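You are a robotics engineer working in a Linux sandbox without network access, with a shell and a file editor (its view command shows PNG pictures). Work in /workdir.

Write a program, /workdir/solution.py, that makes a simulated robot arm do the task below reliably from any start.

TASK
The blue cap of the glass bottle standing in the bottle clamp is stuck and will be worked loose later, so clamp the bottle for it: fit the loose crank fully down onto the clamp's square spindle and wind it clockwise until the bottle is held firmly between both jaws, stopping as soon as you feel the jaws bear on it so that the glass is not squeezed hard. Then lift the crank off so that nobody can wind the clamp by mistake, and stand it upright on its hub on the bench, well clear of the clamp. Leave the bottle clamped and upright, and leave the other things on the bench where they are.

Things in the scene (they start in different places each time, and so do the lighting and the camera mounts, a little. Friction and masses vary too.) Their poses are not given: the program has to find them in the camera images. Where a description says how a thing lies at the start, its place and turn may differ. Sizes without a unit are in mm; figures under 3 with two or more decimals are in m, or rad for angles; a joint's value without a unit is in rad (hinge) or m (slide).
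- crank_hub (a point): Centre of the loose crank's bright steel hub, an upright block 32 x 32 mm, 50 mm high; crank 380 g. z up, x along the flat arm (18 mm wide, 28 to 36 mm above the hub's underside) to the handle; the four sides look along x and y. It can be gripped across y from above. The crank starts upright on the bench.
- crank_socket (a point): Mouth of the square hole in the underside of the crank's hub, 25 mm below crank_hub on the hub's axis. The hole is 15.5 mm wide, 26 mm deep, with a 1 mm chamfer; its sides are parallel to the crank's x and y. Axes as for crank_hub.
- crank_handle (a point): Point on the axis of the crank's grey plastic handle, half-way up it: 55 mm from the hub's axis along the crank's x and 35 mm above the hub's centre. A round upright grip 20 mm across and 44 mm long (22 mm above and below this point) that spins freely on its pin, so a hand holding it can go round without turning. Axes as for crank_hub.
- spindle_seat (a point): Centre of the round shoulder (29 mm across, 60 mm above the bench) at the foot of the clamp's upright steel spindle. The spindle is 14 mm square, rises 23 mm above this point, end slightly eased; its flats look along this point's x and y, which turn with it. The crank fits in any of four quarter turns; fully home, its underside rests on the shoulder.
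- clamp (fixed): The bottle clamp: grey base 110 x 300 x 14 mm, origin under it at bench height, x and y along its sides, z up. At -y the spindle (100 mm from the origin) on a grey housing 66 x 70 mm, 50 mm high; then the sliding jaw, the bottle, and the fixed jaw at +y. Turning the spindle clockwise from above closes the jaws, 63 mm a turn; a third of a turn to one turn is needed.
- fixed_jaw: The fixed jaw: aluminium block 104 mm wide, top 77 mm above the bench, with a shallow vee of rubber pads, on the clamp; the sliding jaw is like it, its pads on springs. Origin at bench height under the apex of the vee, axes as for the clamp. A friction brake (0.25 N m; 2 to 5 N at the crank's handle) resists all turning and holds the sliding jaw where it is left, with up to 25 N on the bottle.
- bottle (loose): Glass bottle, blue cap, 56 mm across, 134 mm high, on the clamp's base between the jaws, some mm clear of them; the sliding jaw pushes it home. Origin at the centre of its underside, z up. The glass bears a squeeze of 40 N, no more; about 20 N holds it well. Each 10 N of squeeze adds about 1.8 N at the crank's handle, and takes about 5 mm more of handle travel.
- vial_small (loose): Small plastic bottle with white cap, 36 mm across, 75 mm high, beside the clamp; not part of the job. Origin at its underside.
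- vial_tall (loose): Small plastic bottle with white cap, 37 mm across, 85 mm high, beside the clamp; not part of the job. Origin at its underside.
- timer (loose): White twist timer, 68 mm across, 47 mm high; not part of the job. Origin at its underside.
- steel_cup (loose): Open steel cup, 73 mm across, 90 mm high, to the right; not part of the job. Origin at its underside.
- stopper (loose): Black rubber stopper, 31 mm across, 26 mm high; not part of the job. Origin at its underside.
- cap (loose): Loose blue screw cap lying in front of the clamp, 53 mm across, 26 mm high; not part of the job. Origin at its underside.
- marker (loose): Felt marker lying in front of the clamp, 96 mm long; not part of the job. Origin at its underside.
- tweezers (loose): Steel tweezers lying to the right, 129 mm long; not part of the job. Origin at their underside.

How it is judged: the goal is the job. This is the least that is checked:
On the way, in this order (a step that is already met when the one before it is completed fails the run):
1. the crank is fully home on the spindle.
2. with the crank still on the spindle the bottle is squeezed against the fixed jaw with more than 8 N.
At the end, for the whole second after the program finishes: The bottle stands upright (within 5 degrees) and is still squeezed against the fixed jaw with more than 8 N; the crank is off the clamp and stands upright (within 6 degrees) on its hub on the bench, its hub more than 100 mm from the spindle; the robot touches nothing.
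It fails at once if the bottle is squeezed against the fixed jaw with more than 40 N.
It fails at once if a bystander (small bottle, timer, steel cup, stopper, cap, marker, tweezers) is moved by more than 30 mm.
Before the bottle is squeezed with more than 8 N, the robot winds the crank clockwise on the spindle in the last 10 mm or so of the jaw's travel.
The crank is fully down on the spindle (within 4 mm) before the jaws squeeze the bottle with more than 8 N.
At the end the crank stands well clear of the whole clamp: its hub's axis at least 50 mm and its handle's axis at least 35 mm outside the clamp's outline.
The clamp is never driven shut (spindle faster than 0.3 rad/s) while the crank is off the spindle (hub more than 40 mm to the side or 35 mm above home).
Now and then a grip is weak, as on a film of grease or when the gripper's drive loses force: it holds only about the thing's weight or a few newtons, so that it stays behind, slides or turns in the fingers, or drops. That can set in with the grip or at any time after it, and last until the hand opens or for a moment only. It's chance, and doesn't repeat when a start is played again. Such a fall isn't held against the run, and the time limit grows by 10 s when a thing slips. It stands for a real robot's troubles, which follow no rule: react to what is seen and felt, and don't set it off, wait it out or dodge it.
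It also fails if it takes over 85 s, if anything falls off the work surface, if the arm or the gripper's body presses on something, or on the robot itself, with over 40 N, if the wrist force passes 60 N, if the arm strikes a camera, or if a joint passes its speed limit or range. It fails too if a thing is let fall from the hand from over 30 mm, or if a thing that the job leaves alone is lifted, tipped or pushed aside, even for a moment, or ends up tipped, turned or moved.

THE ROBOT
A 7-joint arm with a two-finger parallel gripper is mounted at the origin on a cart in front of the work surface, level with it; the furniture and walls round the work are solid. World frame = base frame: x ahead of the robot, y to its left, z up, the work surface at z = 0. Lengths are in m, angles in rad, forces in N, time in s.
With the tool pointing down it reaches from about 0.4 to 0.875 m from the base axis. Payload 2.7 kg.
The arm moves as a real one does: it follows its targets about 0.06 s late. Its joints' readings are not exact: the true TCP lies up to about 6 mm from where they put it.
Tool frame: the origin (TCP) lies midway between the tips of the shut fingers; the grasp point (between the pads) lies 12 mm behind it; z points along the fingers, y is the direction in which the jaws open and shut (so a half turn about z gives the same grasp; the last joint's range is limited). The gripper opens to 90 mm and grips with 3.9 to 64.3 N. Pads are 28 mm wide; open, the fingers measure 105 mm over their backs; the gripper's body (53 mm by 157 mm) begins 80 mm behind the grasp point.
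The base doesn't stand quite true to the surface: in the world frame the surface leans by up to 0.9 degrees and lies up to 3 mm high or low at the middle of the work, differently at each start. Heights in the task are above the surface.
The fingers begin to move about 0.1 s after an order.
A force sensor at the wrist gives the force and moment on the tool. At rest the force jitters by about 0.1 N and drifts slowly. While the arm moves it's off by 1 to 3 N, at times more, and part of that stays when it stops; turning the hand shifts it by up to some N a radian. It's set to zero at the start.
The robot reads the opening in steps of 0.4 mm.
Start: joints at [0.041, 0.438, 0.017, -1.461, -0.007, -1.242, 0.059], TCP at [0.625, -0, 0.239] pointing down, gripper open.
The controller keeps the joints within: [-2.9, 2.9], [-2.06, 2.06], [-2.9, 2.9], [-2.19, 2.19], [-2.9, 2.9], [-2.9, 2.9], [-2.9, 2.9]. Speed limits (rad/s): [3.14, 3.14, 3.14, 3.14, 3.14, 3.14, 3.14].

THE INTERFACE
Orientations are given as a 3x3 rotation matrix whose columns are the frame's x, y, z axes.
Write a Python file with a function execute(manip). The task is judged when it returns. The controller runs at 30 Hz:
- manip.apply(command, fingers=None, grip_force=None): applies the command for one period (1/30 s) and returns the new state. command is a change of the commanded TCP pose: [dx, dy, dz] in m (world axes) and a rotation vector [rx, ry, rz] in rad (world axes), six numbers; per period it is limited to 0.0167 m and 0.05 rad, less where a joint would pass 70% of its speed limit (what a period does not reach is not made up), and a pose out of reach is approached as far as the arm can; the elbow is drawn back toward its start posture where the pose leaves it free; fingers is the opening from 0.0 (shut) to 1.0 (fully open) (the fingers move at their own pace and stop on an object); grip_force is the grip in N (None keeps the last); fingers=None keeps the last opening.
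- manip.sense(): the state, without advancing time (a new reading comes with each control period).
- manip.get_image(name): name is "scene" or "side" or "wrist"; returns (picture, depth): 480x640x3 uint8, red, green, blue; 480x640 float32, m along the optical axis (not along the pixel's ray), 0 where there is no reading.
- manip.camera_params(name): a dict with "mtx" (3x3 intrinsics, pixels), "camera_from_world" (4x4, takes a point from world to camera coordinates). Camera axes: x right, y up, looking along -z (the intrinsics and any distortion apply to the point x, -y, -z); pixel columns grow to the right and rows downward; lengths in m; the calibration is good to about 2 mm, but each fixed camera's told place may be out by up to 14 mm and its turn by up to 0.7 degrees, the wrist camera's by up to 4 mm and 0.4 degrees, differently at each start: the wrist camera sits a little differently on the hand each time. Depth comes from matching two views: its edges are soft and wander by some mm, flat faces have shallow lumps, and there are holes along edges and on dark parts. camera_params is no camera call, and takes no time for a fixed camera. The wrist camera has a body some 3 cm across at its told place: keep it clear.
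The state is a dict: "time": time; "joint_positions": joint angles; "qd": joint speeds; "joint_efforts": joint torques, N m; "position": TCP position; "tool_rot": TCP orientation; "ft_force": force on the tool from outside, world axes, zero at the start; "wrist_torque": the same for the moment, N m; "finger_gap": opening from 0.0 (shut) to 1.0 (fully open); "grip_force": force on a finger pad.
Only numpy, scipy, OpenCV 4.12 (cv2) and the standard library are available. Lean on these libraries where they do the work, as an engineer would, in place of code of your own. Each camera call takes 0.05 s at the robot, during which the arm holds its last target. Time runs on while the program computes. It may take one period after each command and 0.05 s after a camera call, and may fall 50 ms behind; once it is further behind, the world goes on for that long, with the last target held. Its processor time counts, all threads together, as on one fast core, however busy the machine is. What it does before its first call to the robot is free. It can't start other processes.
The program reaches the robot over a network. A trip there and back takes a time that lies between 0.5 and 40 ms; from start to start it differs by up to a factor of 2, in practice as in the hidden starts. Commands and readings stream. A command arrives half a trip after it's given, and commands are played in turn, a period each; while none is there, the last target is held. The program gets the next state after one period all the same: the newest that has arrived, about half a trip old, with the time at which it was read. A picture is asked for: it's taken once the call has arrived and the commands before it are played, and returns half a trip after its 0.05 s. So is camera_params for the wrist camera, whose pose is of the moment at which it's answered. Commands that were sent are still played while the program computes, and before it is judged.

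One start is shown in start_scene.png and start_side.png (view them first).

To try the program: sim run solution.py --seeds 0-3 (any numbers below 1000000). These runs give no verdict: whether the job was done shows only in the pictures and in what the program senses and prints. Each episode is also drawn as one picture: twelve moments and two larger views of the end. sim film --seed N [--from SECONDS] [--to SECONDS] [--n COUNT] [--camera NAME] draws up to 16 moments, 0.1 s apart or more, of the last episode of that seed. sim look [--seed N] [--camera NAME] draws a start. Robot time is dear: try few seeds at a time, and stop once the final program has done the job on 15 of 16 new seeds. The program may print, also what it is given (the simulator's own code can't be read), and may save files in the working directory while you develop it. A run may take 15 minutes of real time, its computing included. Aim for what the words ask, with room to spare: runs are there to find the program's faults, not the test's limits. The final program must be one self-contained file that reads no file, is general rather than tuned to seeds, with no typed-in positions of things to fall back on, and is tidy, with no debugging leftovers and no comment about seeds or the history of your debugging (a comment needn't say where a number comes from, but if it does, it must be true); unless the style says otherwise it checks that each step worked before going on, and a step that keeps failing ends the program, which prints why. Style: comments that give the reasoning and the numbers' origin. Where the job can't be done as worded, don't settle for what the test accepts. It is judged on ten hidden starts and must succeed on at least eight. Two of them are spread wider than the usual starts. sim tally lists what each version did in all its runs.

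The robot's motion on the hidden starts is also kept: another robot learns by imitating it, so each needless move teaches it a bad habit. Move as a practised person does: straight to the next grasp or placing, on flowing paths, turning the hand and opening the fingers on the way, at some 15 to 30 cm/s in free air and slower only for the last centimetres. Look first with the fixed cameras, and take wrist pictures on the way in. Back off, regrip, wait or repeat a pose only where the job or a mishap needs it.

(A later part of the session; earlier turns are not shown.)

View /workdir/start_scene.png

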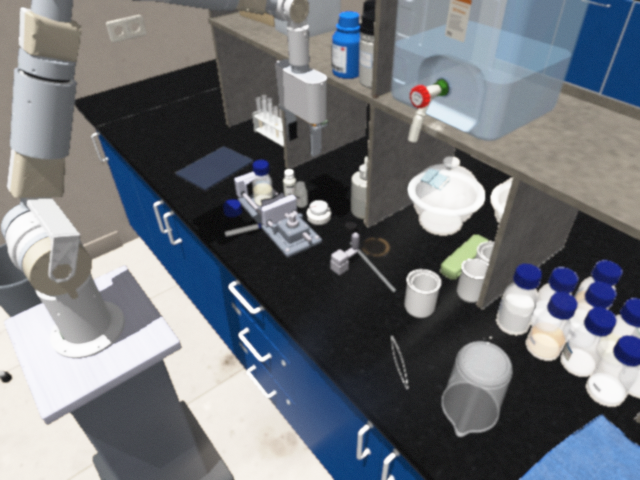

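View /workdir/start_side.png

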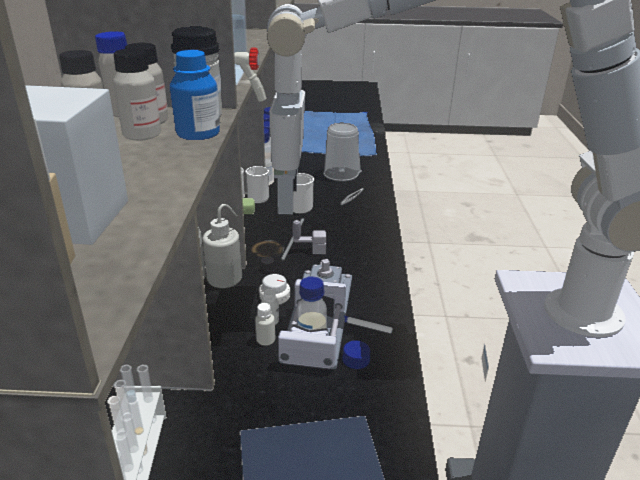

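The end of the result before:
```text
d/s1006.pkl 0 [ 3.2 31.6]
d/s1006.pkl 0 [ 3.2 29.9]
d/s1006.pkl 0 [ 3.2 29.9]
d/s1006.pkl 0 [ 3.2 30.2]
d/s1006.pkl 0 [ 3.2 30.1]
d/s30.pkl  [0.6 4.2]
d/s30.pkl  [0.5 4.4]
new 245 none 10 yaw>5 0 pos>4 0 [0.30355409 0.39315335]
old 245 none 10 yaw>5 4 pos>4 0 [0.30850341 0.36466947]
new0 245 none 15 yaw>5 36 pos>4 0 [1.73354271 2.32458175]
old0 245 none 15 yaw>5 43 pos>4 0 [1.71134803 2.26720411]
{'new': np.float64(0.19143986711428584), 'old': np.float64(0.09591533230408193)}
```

```bash
cd /workdir && awk 'length>100' solution.py; grep -n "locate_clamp\|seed" solution.py; python3 -m pyflakes solution.py 2>&1 | head; sim run solution.py --seeds 2000-2015
```

```text
seed 2000: ran (18.45 s, 0.2 s of it while the program computed)
  peaks (forces smoothed over 0.04 s; joint_speed as a share of its limit): {'wrist_N': 13.04, 'joint_speed': 0.23}
  printed:
    The bottle is clamped and the crank stands clear of the clamp.
seed 2001: ran (17.8 s, 0.16 s of it while the program computed)
  peaks (forces smoothed over 0.04 s; joint_speed as a share of its limit): {'wrist_N': 18.78, 'joint_speed': 0.34}
  printed:
    The bottle is clamped and the crank stands clear of the clamp.
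seed 2002: ran (19.74 s, 0.17 s of it while the program computed)
  peaks (forces smoothed over 0.04 s; joint_speed as a share of its limit): {'wrist_N': 8.91, 'joint_speed': 0.47}
  printed:
    The bottle is clamped and the crank stands clear of the clamp.
seed 2003: ran (18.56 s, 0.17 s of it while the program computed)
  peaks (forces smoothed over 0.04 s; joint_speed as a share of its limit): {'wrist_N': 8.34, 'joint_speed': 0.52}
  printed:
    The bottle is clamped and the crank stands clear of the clamp.
seed 2004: ran (19.5 s, 0.22 s of it while the program computed)
  peaks (forces smoothed over 0.04 s; joint_speed as a share of its limit): {'wrist_N': 16.21, 'joint_speed': 0.42}
  printed:
    The bottle is clamped and the crank stands clear of the clamp.
seed 2005: ran (19.27 s, 0.28 s of it while the program computed)
  peaks (forces smoothed over 0.04 s; joint_speed as a share of its limit): {'wrist_N': 15.73, 'joint_speed': 0.36}
  printed:
    The bottle is clamped and the crank stands clear of the clamp.
seed 2006: ran (18.82 s, 0.22 s of it while the program computed)
  peaks (forces smoothed over 0.04 s; joint_speed as a share of its limit): {'wrist_N': 10.21, 'joint_speed': 0.22}
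  printed:
    The bottle is clamped and the crank stands clear of the clamp.
seed 2007: ran (18.23 s, 0.15 s of it while the program computed)
  peaks (forces smoothed over 0.04 s; joint_speed as a share of its limit): {'wrist_N': 12.26, 'joint_speed': 0.52}
  printed:
    The bottle is clamped and the crank stands clear of the clamp.
seed 2008: ran (20.06 s, 0.17 s of it while the program computed)
  peaks (forces smoothed over 0.04 s; joint_speed as a share of its limit): {'wrist_N': 12.33, 'joint_speed': 0.34}
  printed:
    The bottle is clamped and the crank stands clear of the clamp.
seed 2009: ran (19.02 s, 0.17 s of it while the program computed)
  peaks (forces smoothed over 0.04 s; joint_speed as a share of its limit): {'wrist_N': 13.74, 'joint_speed': 0.54}
  printed:
    The bottle is clamped and the crank stands clear of the clamp.
seed 2010: ran (18.87 s, 0.15 s of it while the program computed)
  peaks (forces smoothed over 0.04 s; joint_speed as a share of its limit): {'wrist_N': 10.27, 'joint_speed': 0.33}
  printed:
    The bottle is clamped and the crank stands clear of the clamp.
seed 2011: ran (21.12 s, 0.33 s of it while the program computed)
  peaks (forces smoothed over 0.04 s; joint_speed as a share of its limit): {'wrist_N': 11.29, 'joint_speed': 0.49}
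  printed:
    5.8 s: the crank is not on the spindle yet
    The bottle is clamped and the crank stands clear of the clamp.
seed 2012: ran (20.15 s, 0.2 s of it while the program computed)
  peaks (forces smoothed over 0.04 s; joint_speed as a share of its limit): {'wrist_N': 11.94, 'joint_speed': 0.22}
  printed:
    The bottle is clamped and the crank stands clear of the clamp.
seed 2013: ran (19.15 s, 0.17 s of it while the program computed)
  peaks (forces smoothed over 0.04 s; joint_speed as a share of its limit): {'wrist_N': 21.56, 'joint_speed': 0.19}
  printed:
    The bottle is clamped and the crank stands clear of the clamp.
seed 2014: ran (20.02 s, 0.17 s of it while the program computed)
  peaks (forces smoothed over 0.04 s; joint_speed as a share of its limit): {'wrist_N': 14.16, 'joint_speed': 0.27}
  printed:
    14.6 s: the grip went weak
    The bottle is clamped and the crank stands clear of the clamp.
seed 2015: ran (18.76 s, 0.15 s of it while the program computed)
  peaks (forces smoothed over 0.04 s; joint_speed as a share of its limit): {'wrist_N': 13.05, 'joint_speed': 0.53}
  printed:
    The bottle is clamped and the crank stands clear of the clamp.
seed 2000 drawn, picture: /workdir/pics/film_138_2000.png
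seed 2001 drawn, picture: /workdir/pics/film_138_2001.png
seed 2002 drawn, picture: /workdir/pics/film_138_2002.png
seed 2003 drawn, picture: /workdir/pics/film_138_2003.png
seed 2004 drawn, picture: /workdir/pics/film_138_2004.png
seed 2005 drawn, picture: /workdir/pics/film_138_2005.png
seed 2006 drawn, picture: /workdir/pics/film_138_2006.png
seed 2007 drawn, picture: /workdir/pics/film_138_2007.png
seed 2008 drawn, picture: /workdir/pics/film_138_2008.png
seed 2009 drawn, picture: /workdir/pics/film_138_2009.png
seed 2010 drawn, picture: /workdir/pics/film_138_2010.png
seed 2011 drawn, picture: /workdir/pics/film_138_2011.png
seed 2012 drawn, picture: /workdir/pics/film_138_2012.png
seed 2013 drawn, picture: /workdir/pics/film_138_2013.png
seed 2014 drawn, picture: /workdir/pics/film_138_2014.png
seed 2015 drawn, picture: /workdir/pics/film_138_2015.png
16 run
```

View /workdir/pics/film_138_2014.png

View /workdir/pics/film_138_2011.png

```bash
cd /workdir && python3 -c "
import cv2;print(cv2.imread('pics/film_138_2011.png').shape)"; sim tally | tail -12
```

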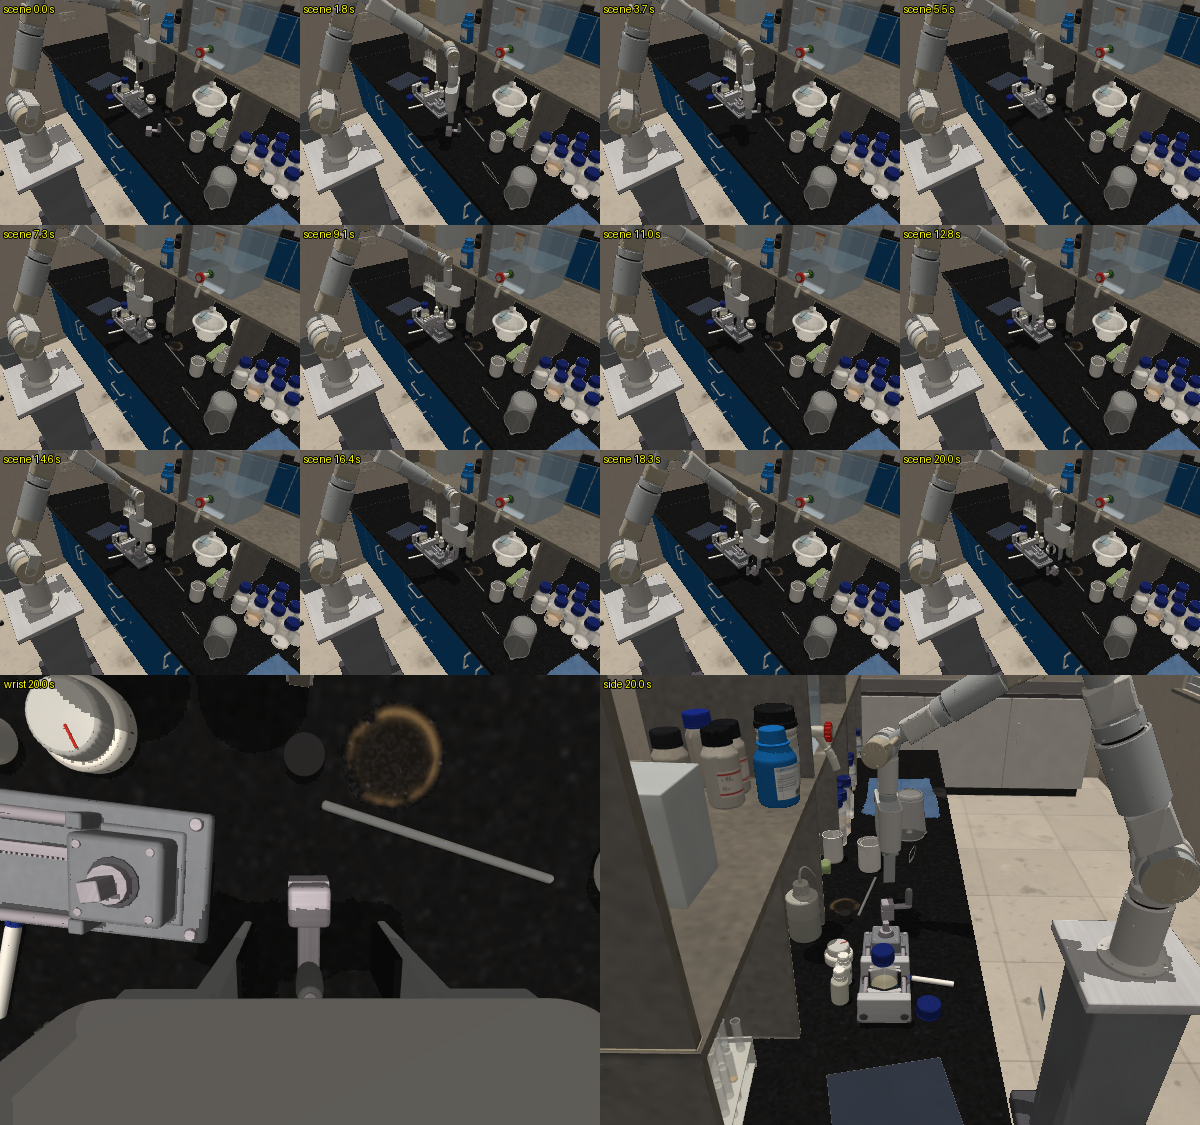

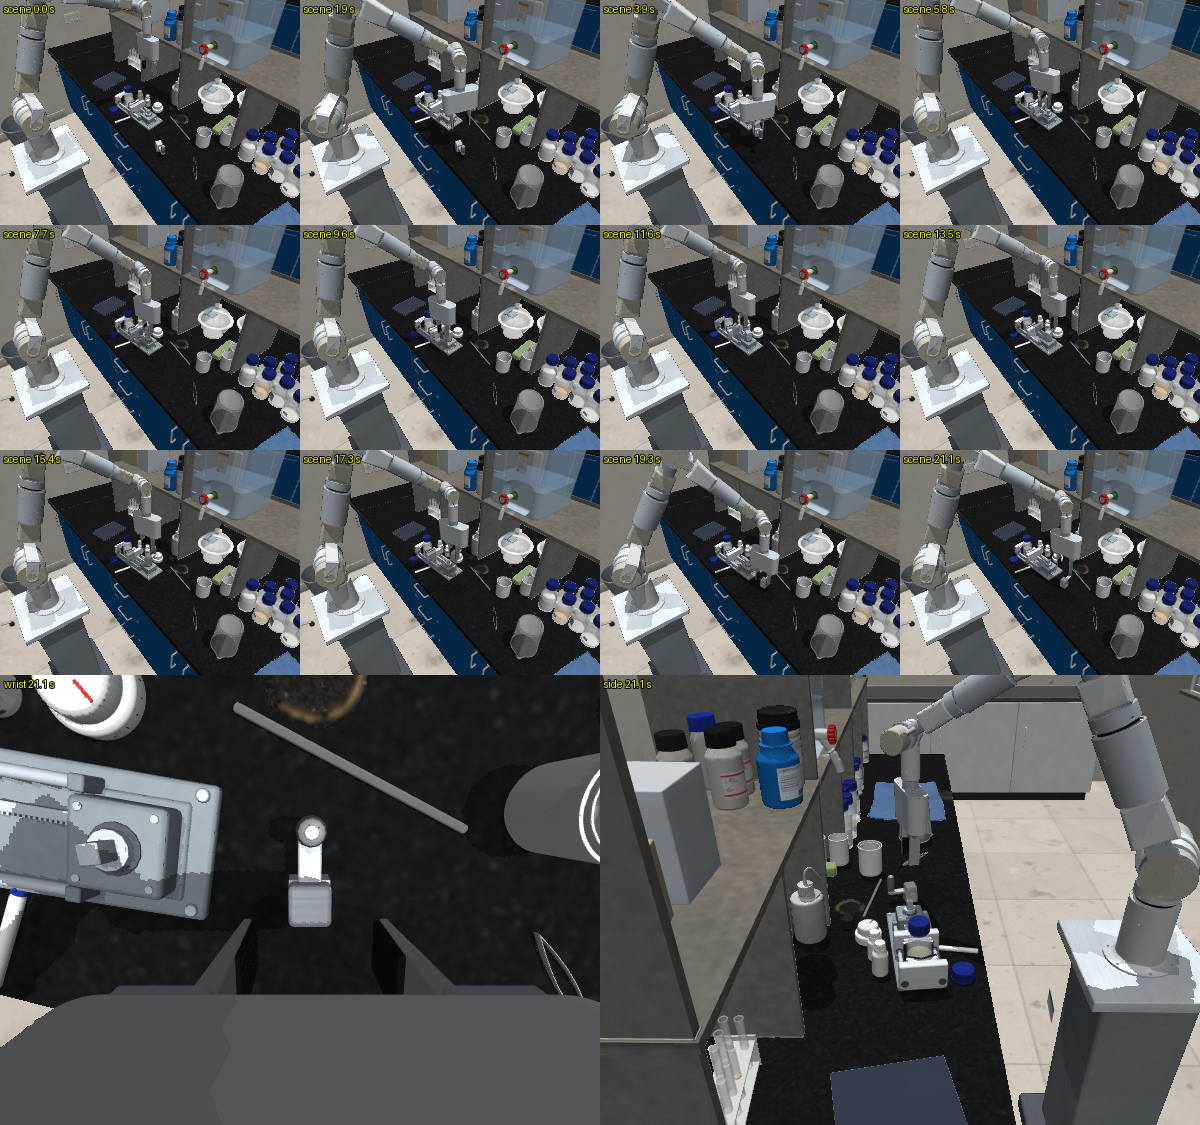

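```text
(1125, 1200, 3)
version 6, x.py: 12 runs, on seeds 2,4-14; peak wrist force 27 N, highest fall 0 mm, largest shift of a thing to be left alone 0 mm
version 7, x.py: 8 runs, on seeds 15-22; peak wrist force 67 N, highest fall 89 mm, largest shift of a thing to be left alone 6 mm
version 8, x.py: 4 runs, on seeds 15-16,18-19; peak wrist force 20 N, highest fall 690 mm, largest shift of a thing to be left alone 0 mm
version 9, x.py: 4 runs, on seeds 19-22; peak wrist force 32 N, highest fall 92 mm, largest shift of a thing to be left alone 1 mm
version 10, x.py: 8 runs, on seeds 7-8,10,13,23-26; peak wrist force 23 N, highest fall 1 mm, largest shift of a thing to be left alone 0 mm
version 11, x.py: 8 runs, on seeds 27-34; peak wrist force 31 N, highest fall 3 mm, largest shift of a thing to be left alone 1 mm
version 12, x.py: 4 runs, on seeds 35-38; peak wrist force 22 N, highest fall 88 mm, largest shift of a thing to be left alone 0 mm
version 13, solution.py: 16 runs, on seeds 1000-1015; peak wrist force 31 N, highest fall 0 mm, largest shift of a thing to be left alone 0 mm
version 14, x.py: 6 runs, on seeds 1001,1004,1006,1011-1012,1015; peak wrist force 28 N, highest fall 0 mm, largest shift of a thing to be left alone 0 mm
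version 15, x.py: 6 runs, on seeds 1100-1105; peak wrist force 20 N, highest fall 0 mm, largest shift of a thing to be left alone 0 mm
version 16, x.py: 3 runs, on seeds 1006,1011-1012; peak wrist force 21 N, highest fall 0 mm, largest shift of a thing to be left alone 0 mm
version 17, solution.py as it stands: 16 runs, on seeds 2000-2015; peak wrist force 22 N, highest fall 0 mm, largest shift of a thing to be left alone 1 mm
```

```bash
cd /workdir && sim tally | head -12; sim tally --help 2>&1 | head -20; python3 - <<'P'
import cv2,numpy as np
ims=[cv2.resize(cv2.imread(f'pics/film_138_{s}.png')[675:,:600],(400,300),interpolation=cv2.INTER_AREA) for s in range(2000,2016)]
for i,m in enumerate(ims): cv2.putText(m,str(2000+i),(150,290),0,.7,(0,255,255),2)
cv2.imwrite('v.png',np.vstack([np.hstack(ims[i:i+4]) for i in range(0,16,4)]))
ims=[cv2.resize(cv2.imread(f'pics/film_138_{s}.png')[825:1065,760:1040],(400,300),interpolation=cv2.INTER_CUBIC) for s in range(2000,2016)]
cv2.imwrite('v2.png',np.vstack([np.hstack(ims[i:i+4]) for i in range(0,16,4)]))
P
```

View /workdir/v.png

View /workdir/v2.png

```text
versions 1-5: 43 runs
version 6, x.py: 12 runs, on seeds 2,4-14; peak wrist force 27 N, highest fall 0 mm, largest shift of a thing to be left alone 0 mm
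version 7, x.py: 8 runs, on seeds 15-22; peak wrist force 67 N, highest fall 89 mm, largest shift of a thing to be left alone 6 mm
version 8, x.py: 4 runs, on seeds 15-16,18-19; peak wrist force 20 N, highest fall 690 mm, largest shift of a thing to be left alone 0 mm
version 9, x.py: 4 runs, on seeds 19-22; peak wrist force 32 N, highest fall 92 mm, largest shift of a thing to be left alone 1 mm
version 10, x.py: 8 runs, on seeds 7-8,10,13,23-26; peak wrist force 23 N, highest fall 1 mm, largest shift of a thing to be left alone 0 mm
version 11, x.py: 8 runs, on seeds 27-34; peak wrist force 31 N, highest fall 3 mm, largest shift of a thing to be left alone 1 mm
version 12, x.py: 4 runs, on seeds 35-38; peak wrist force 22 N, highest fall 88 mm, largest shift of a thing to be left alone 0 mm
version 13, solution.py: 16 runs, on seeds 1000-1015; peak wrist force 31 N, highest fall 0 mm, largest shift of a thing to be left alone 0 mm
version 14, x.py: 6 runs, on seeds 1001,1004,1006,1011-1012,1015; peak wrist force 28 N, highest fall 0 mm, largest shift of a thing to be left alone 0 mm
version 15, x.py: 6 runs, on seeds 1100-1105; peak wrist force 20 N, highest fall 0 mm, largest shift of a thing to be left alone 0 mm
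version 16, x.py: 3 runs, on seeds 1006,1011-1012; peak wrist force 21 N, highest fall 0 mm, largest shift of a thing to be left alone 0 mm
usage: sim tally [-h] [program]

positional arguments:
  program

options:
  -h, --help  show this help message and exit
```

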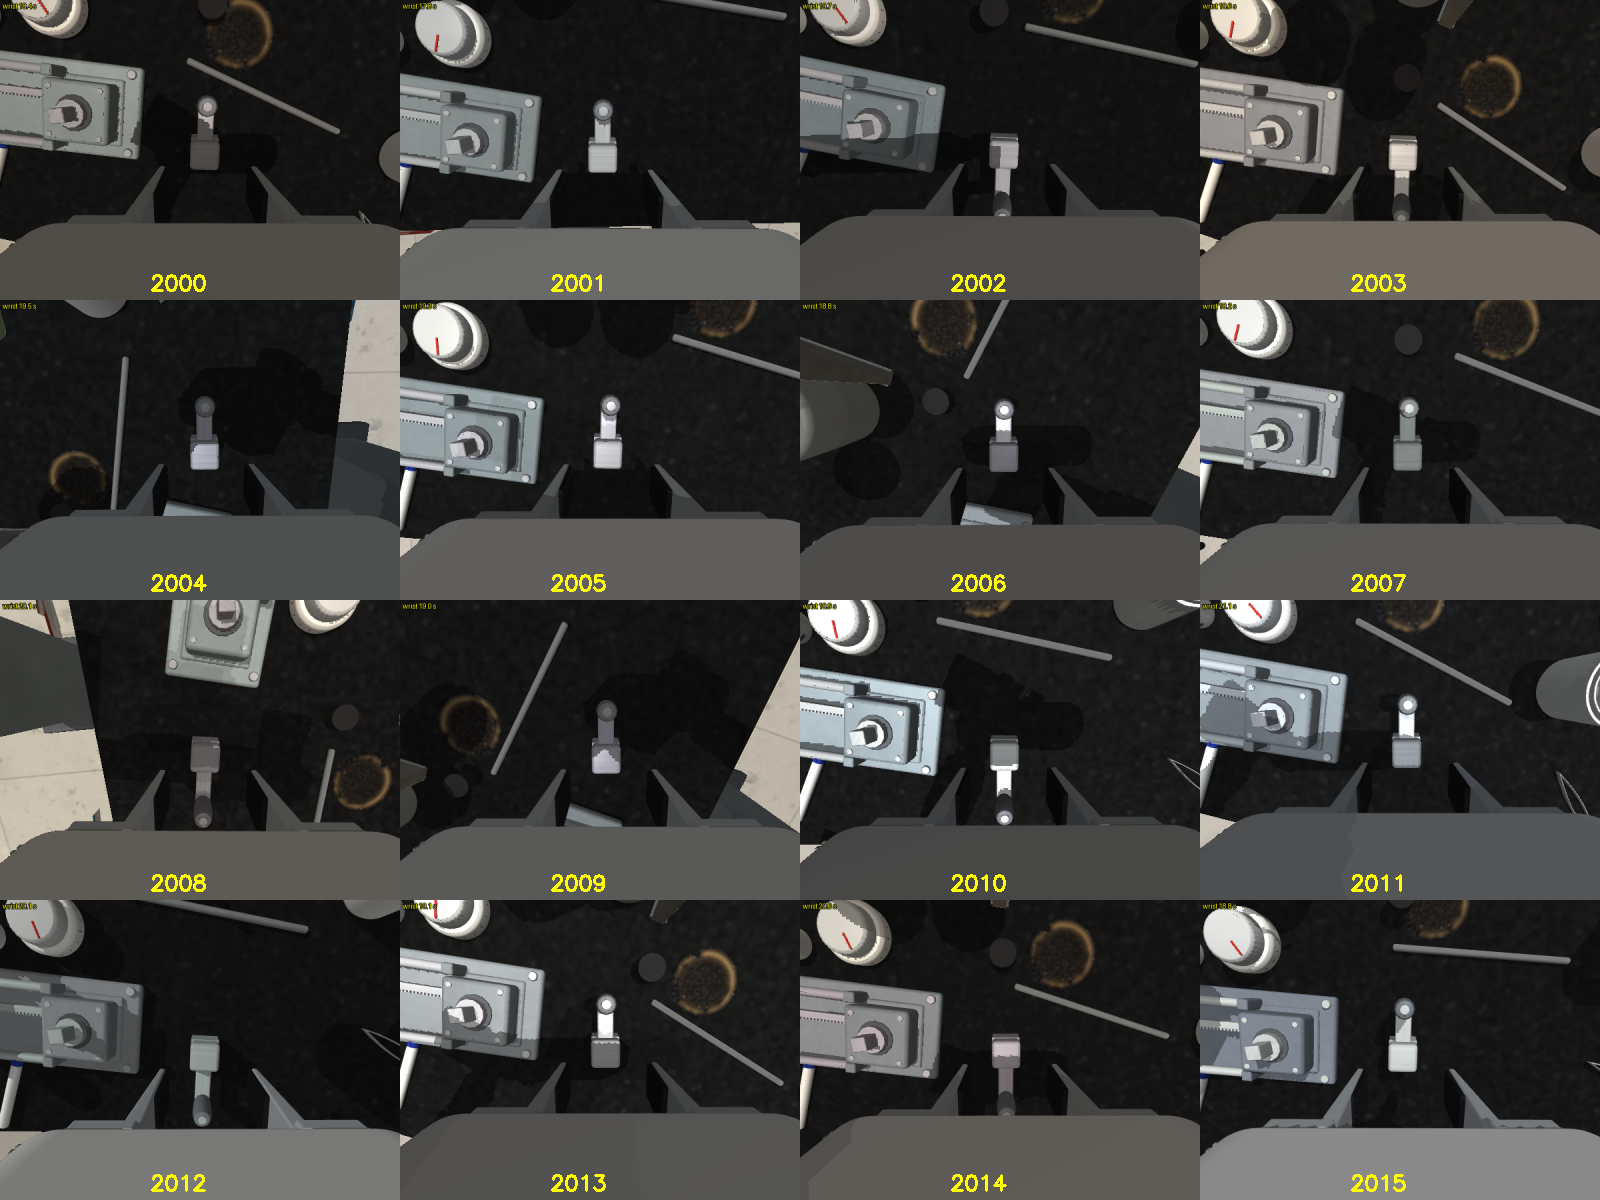

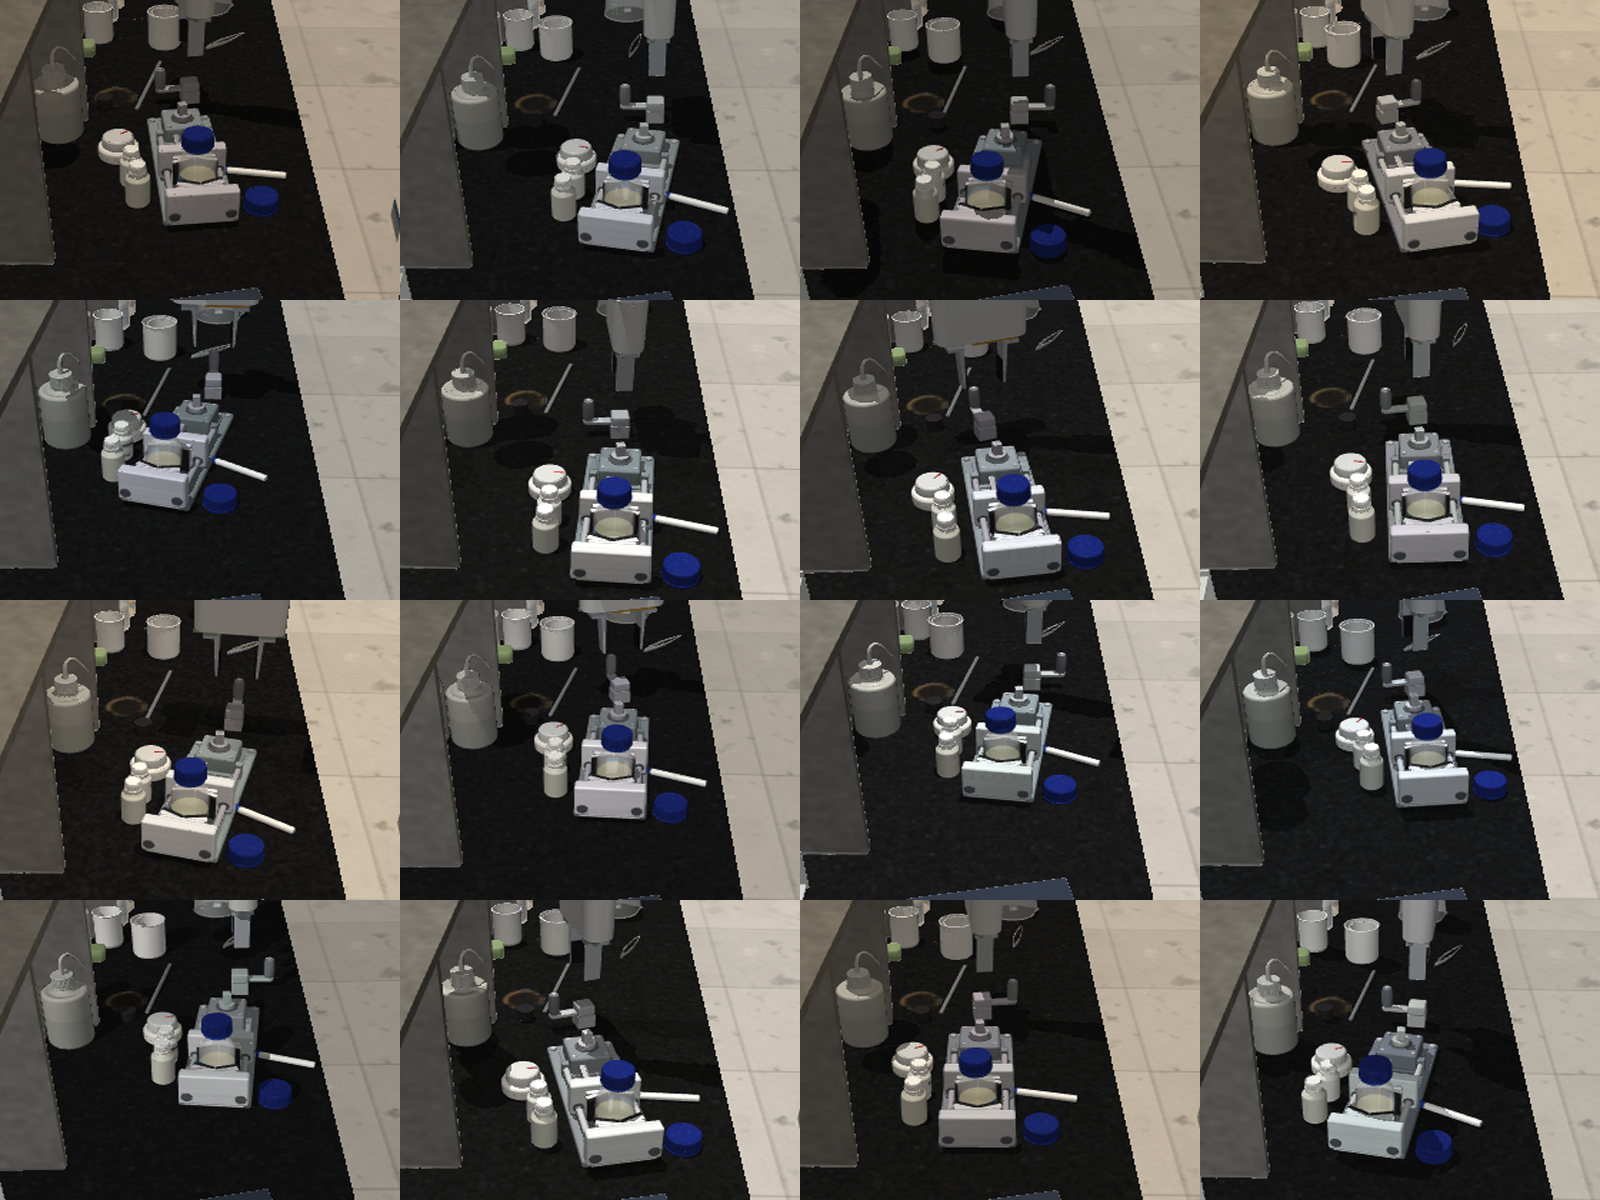

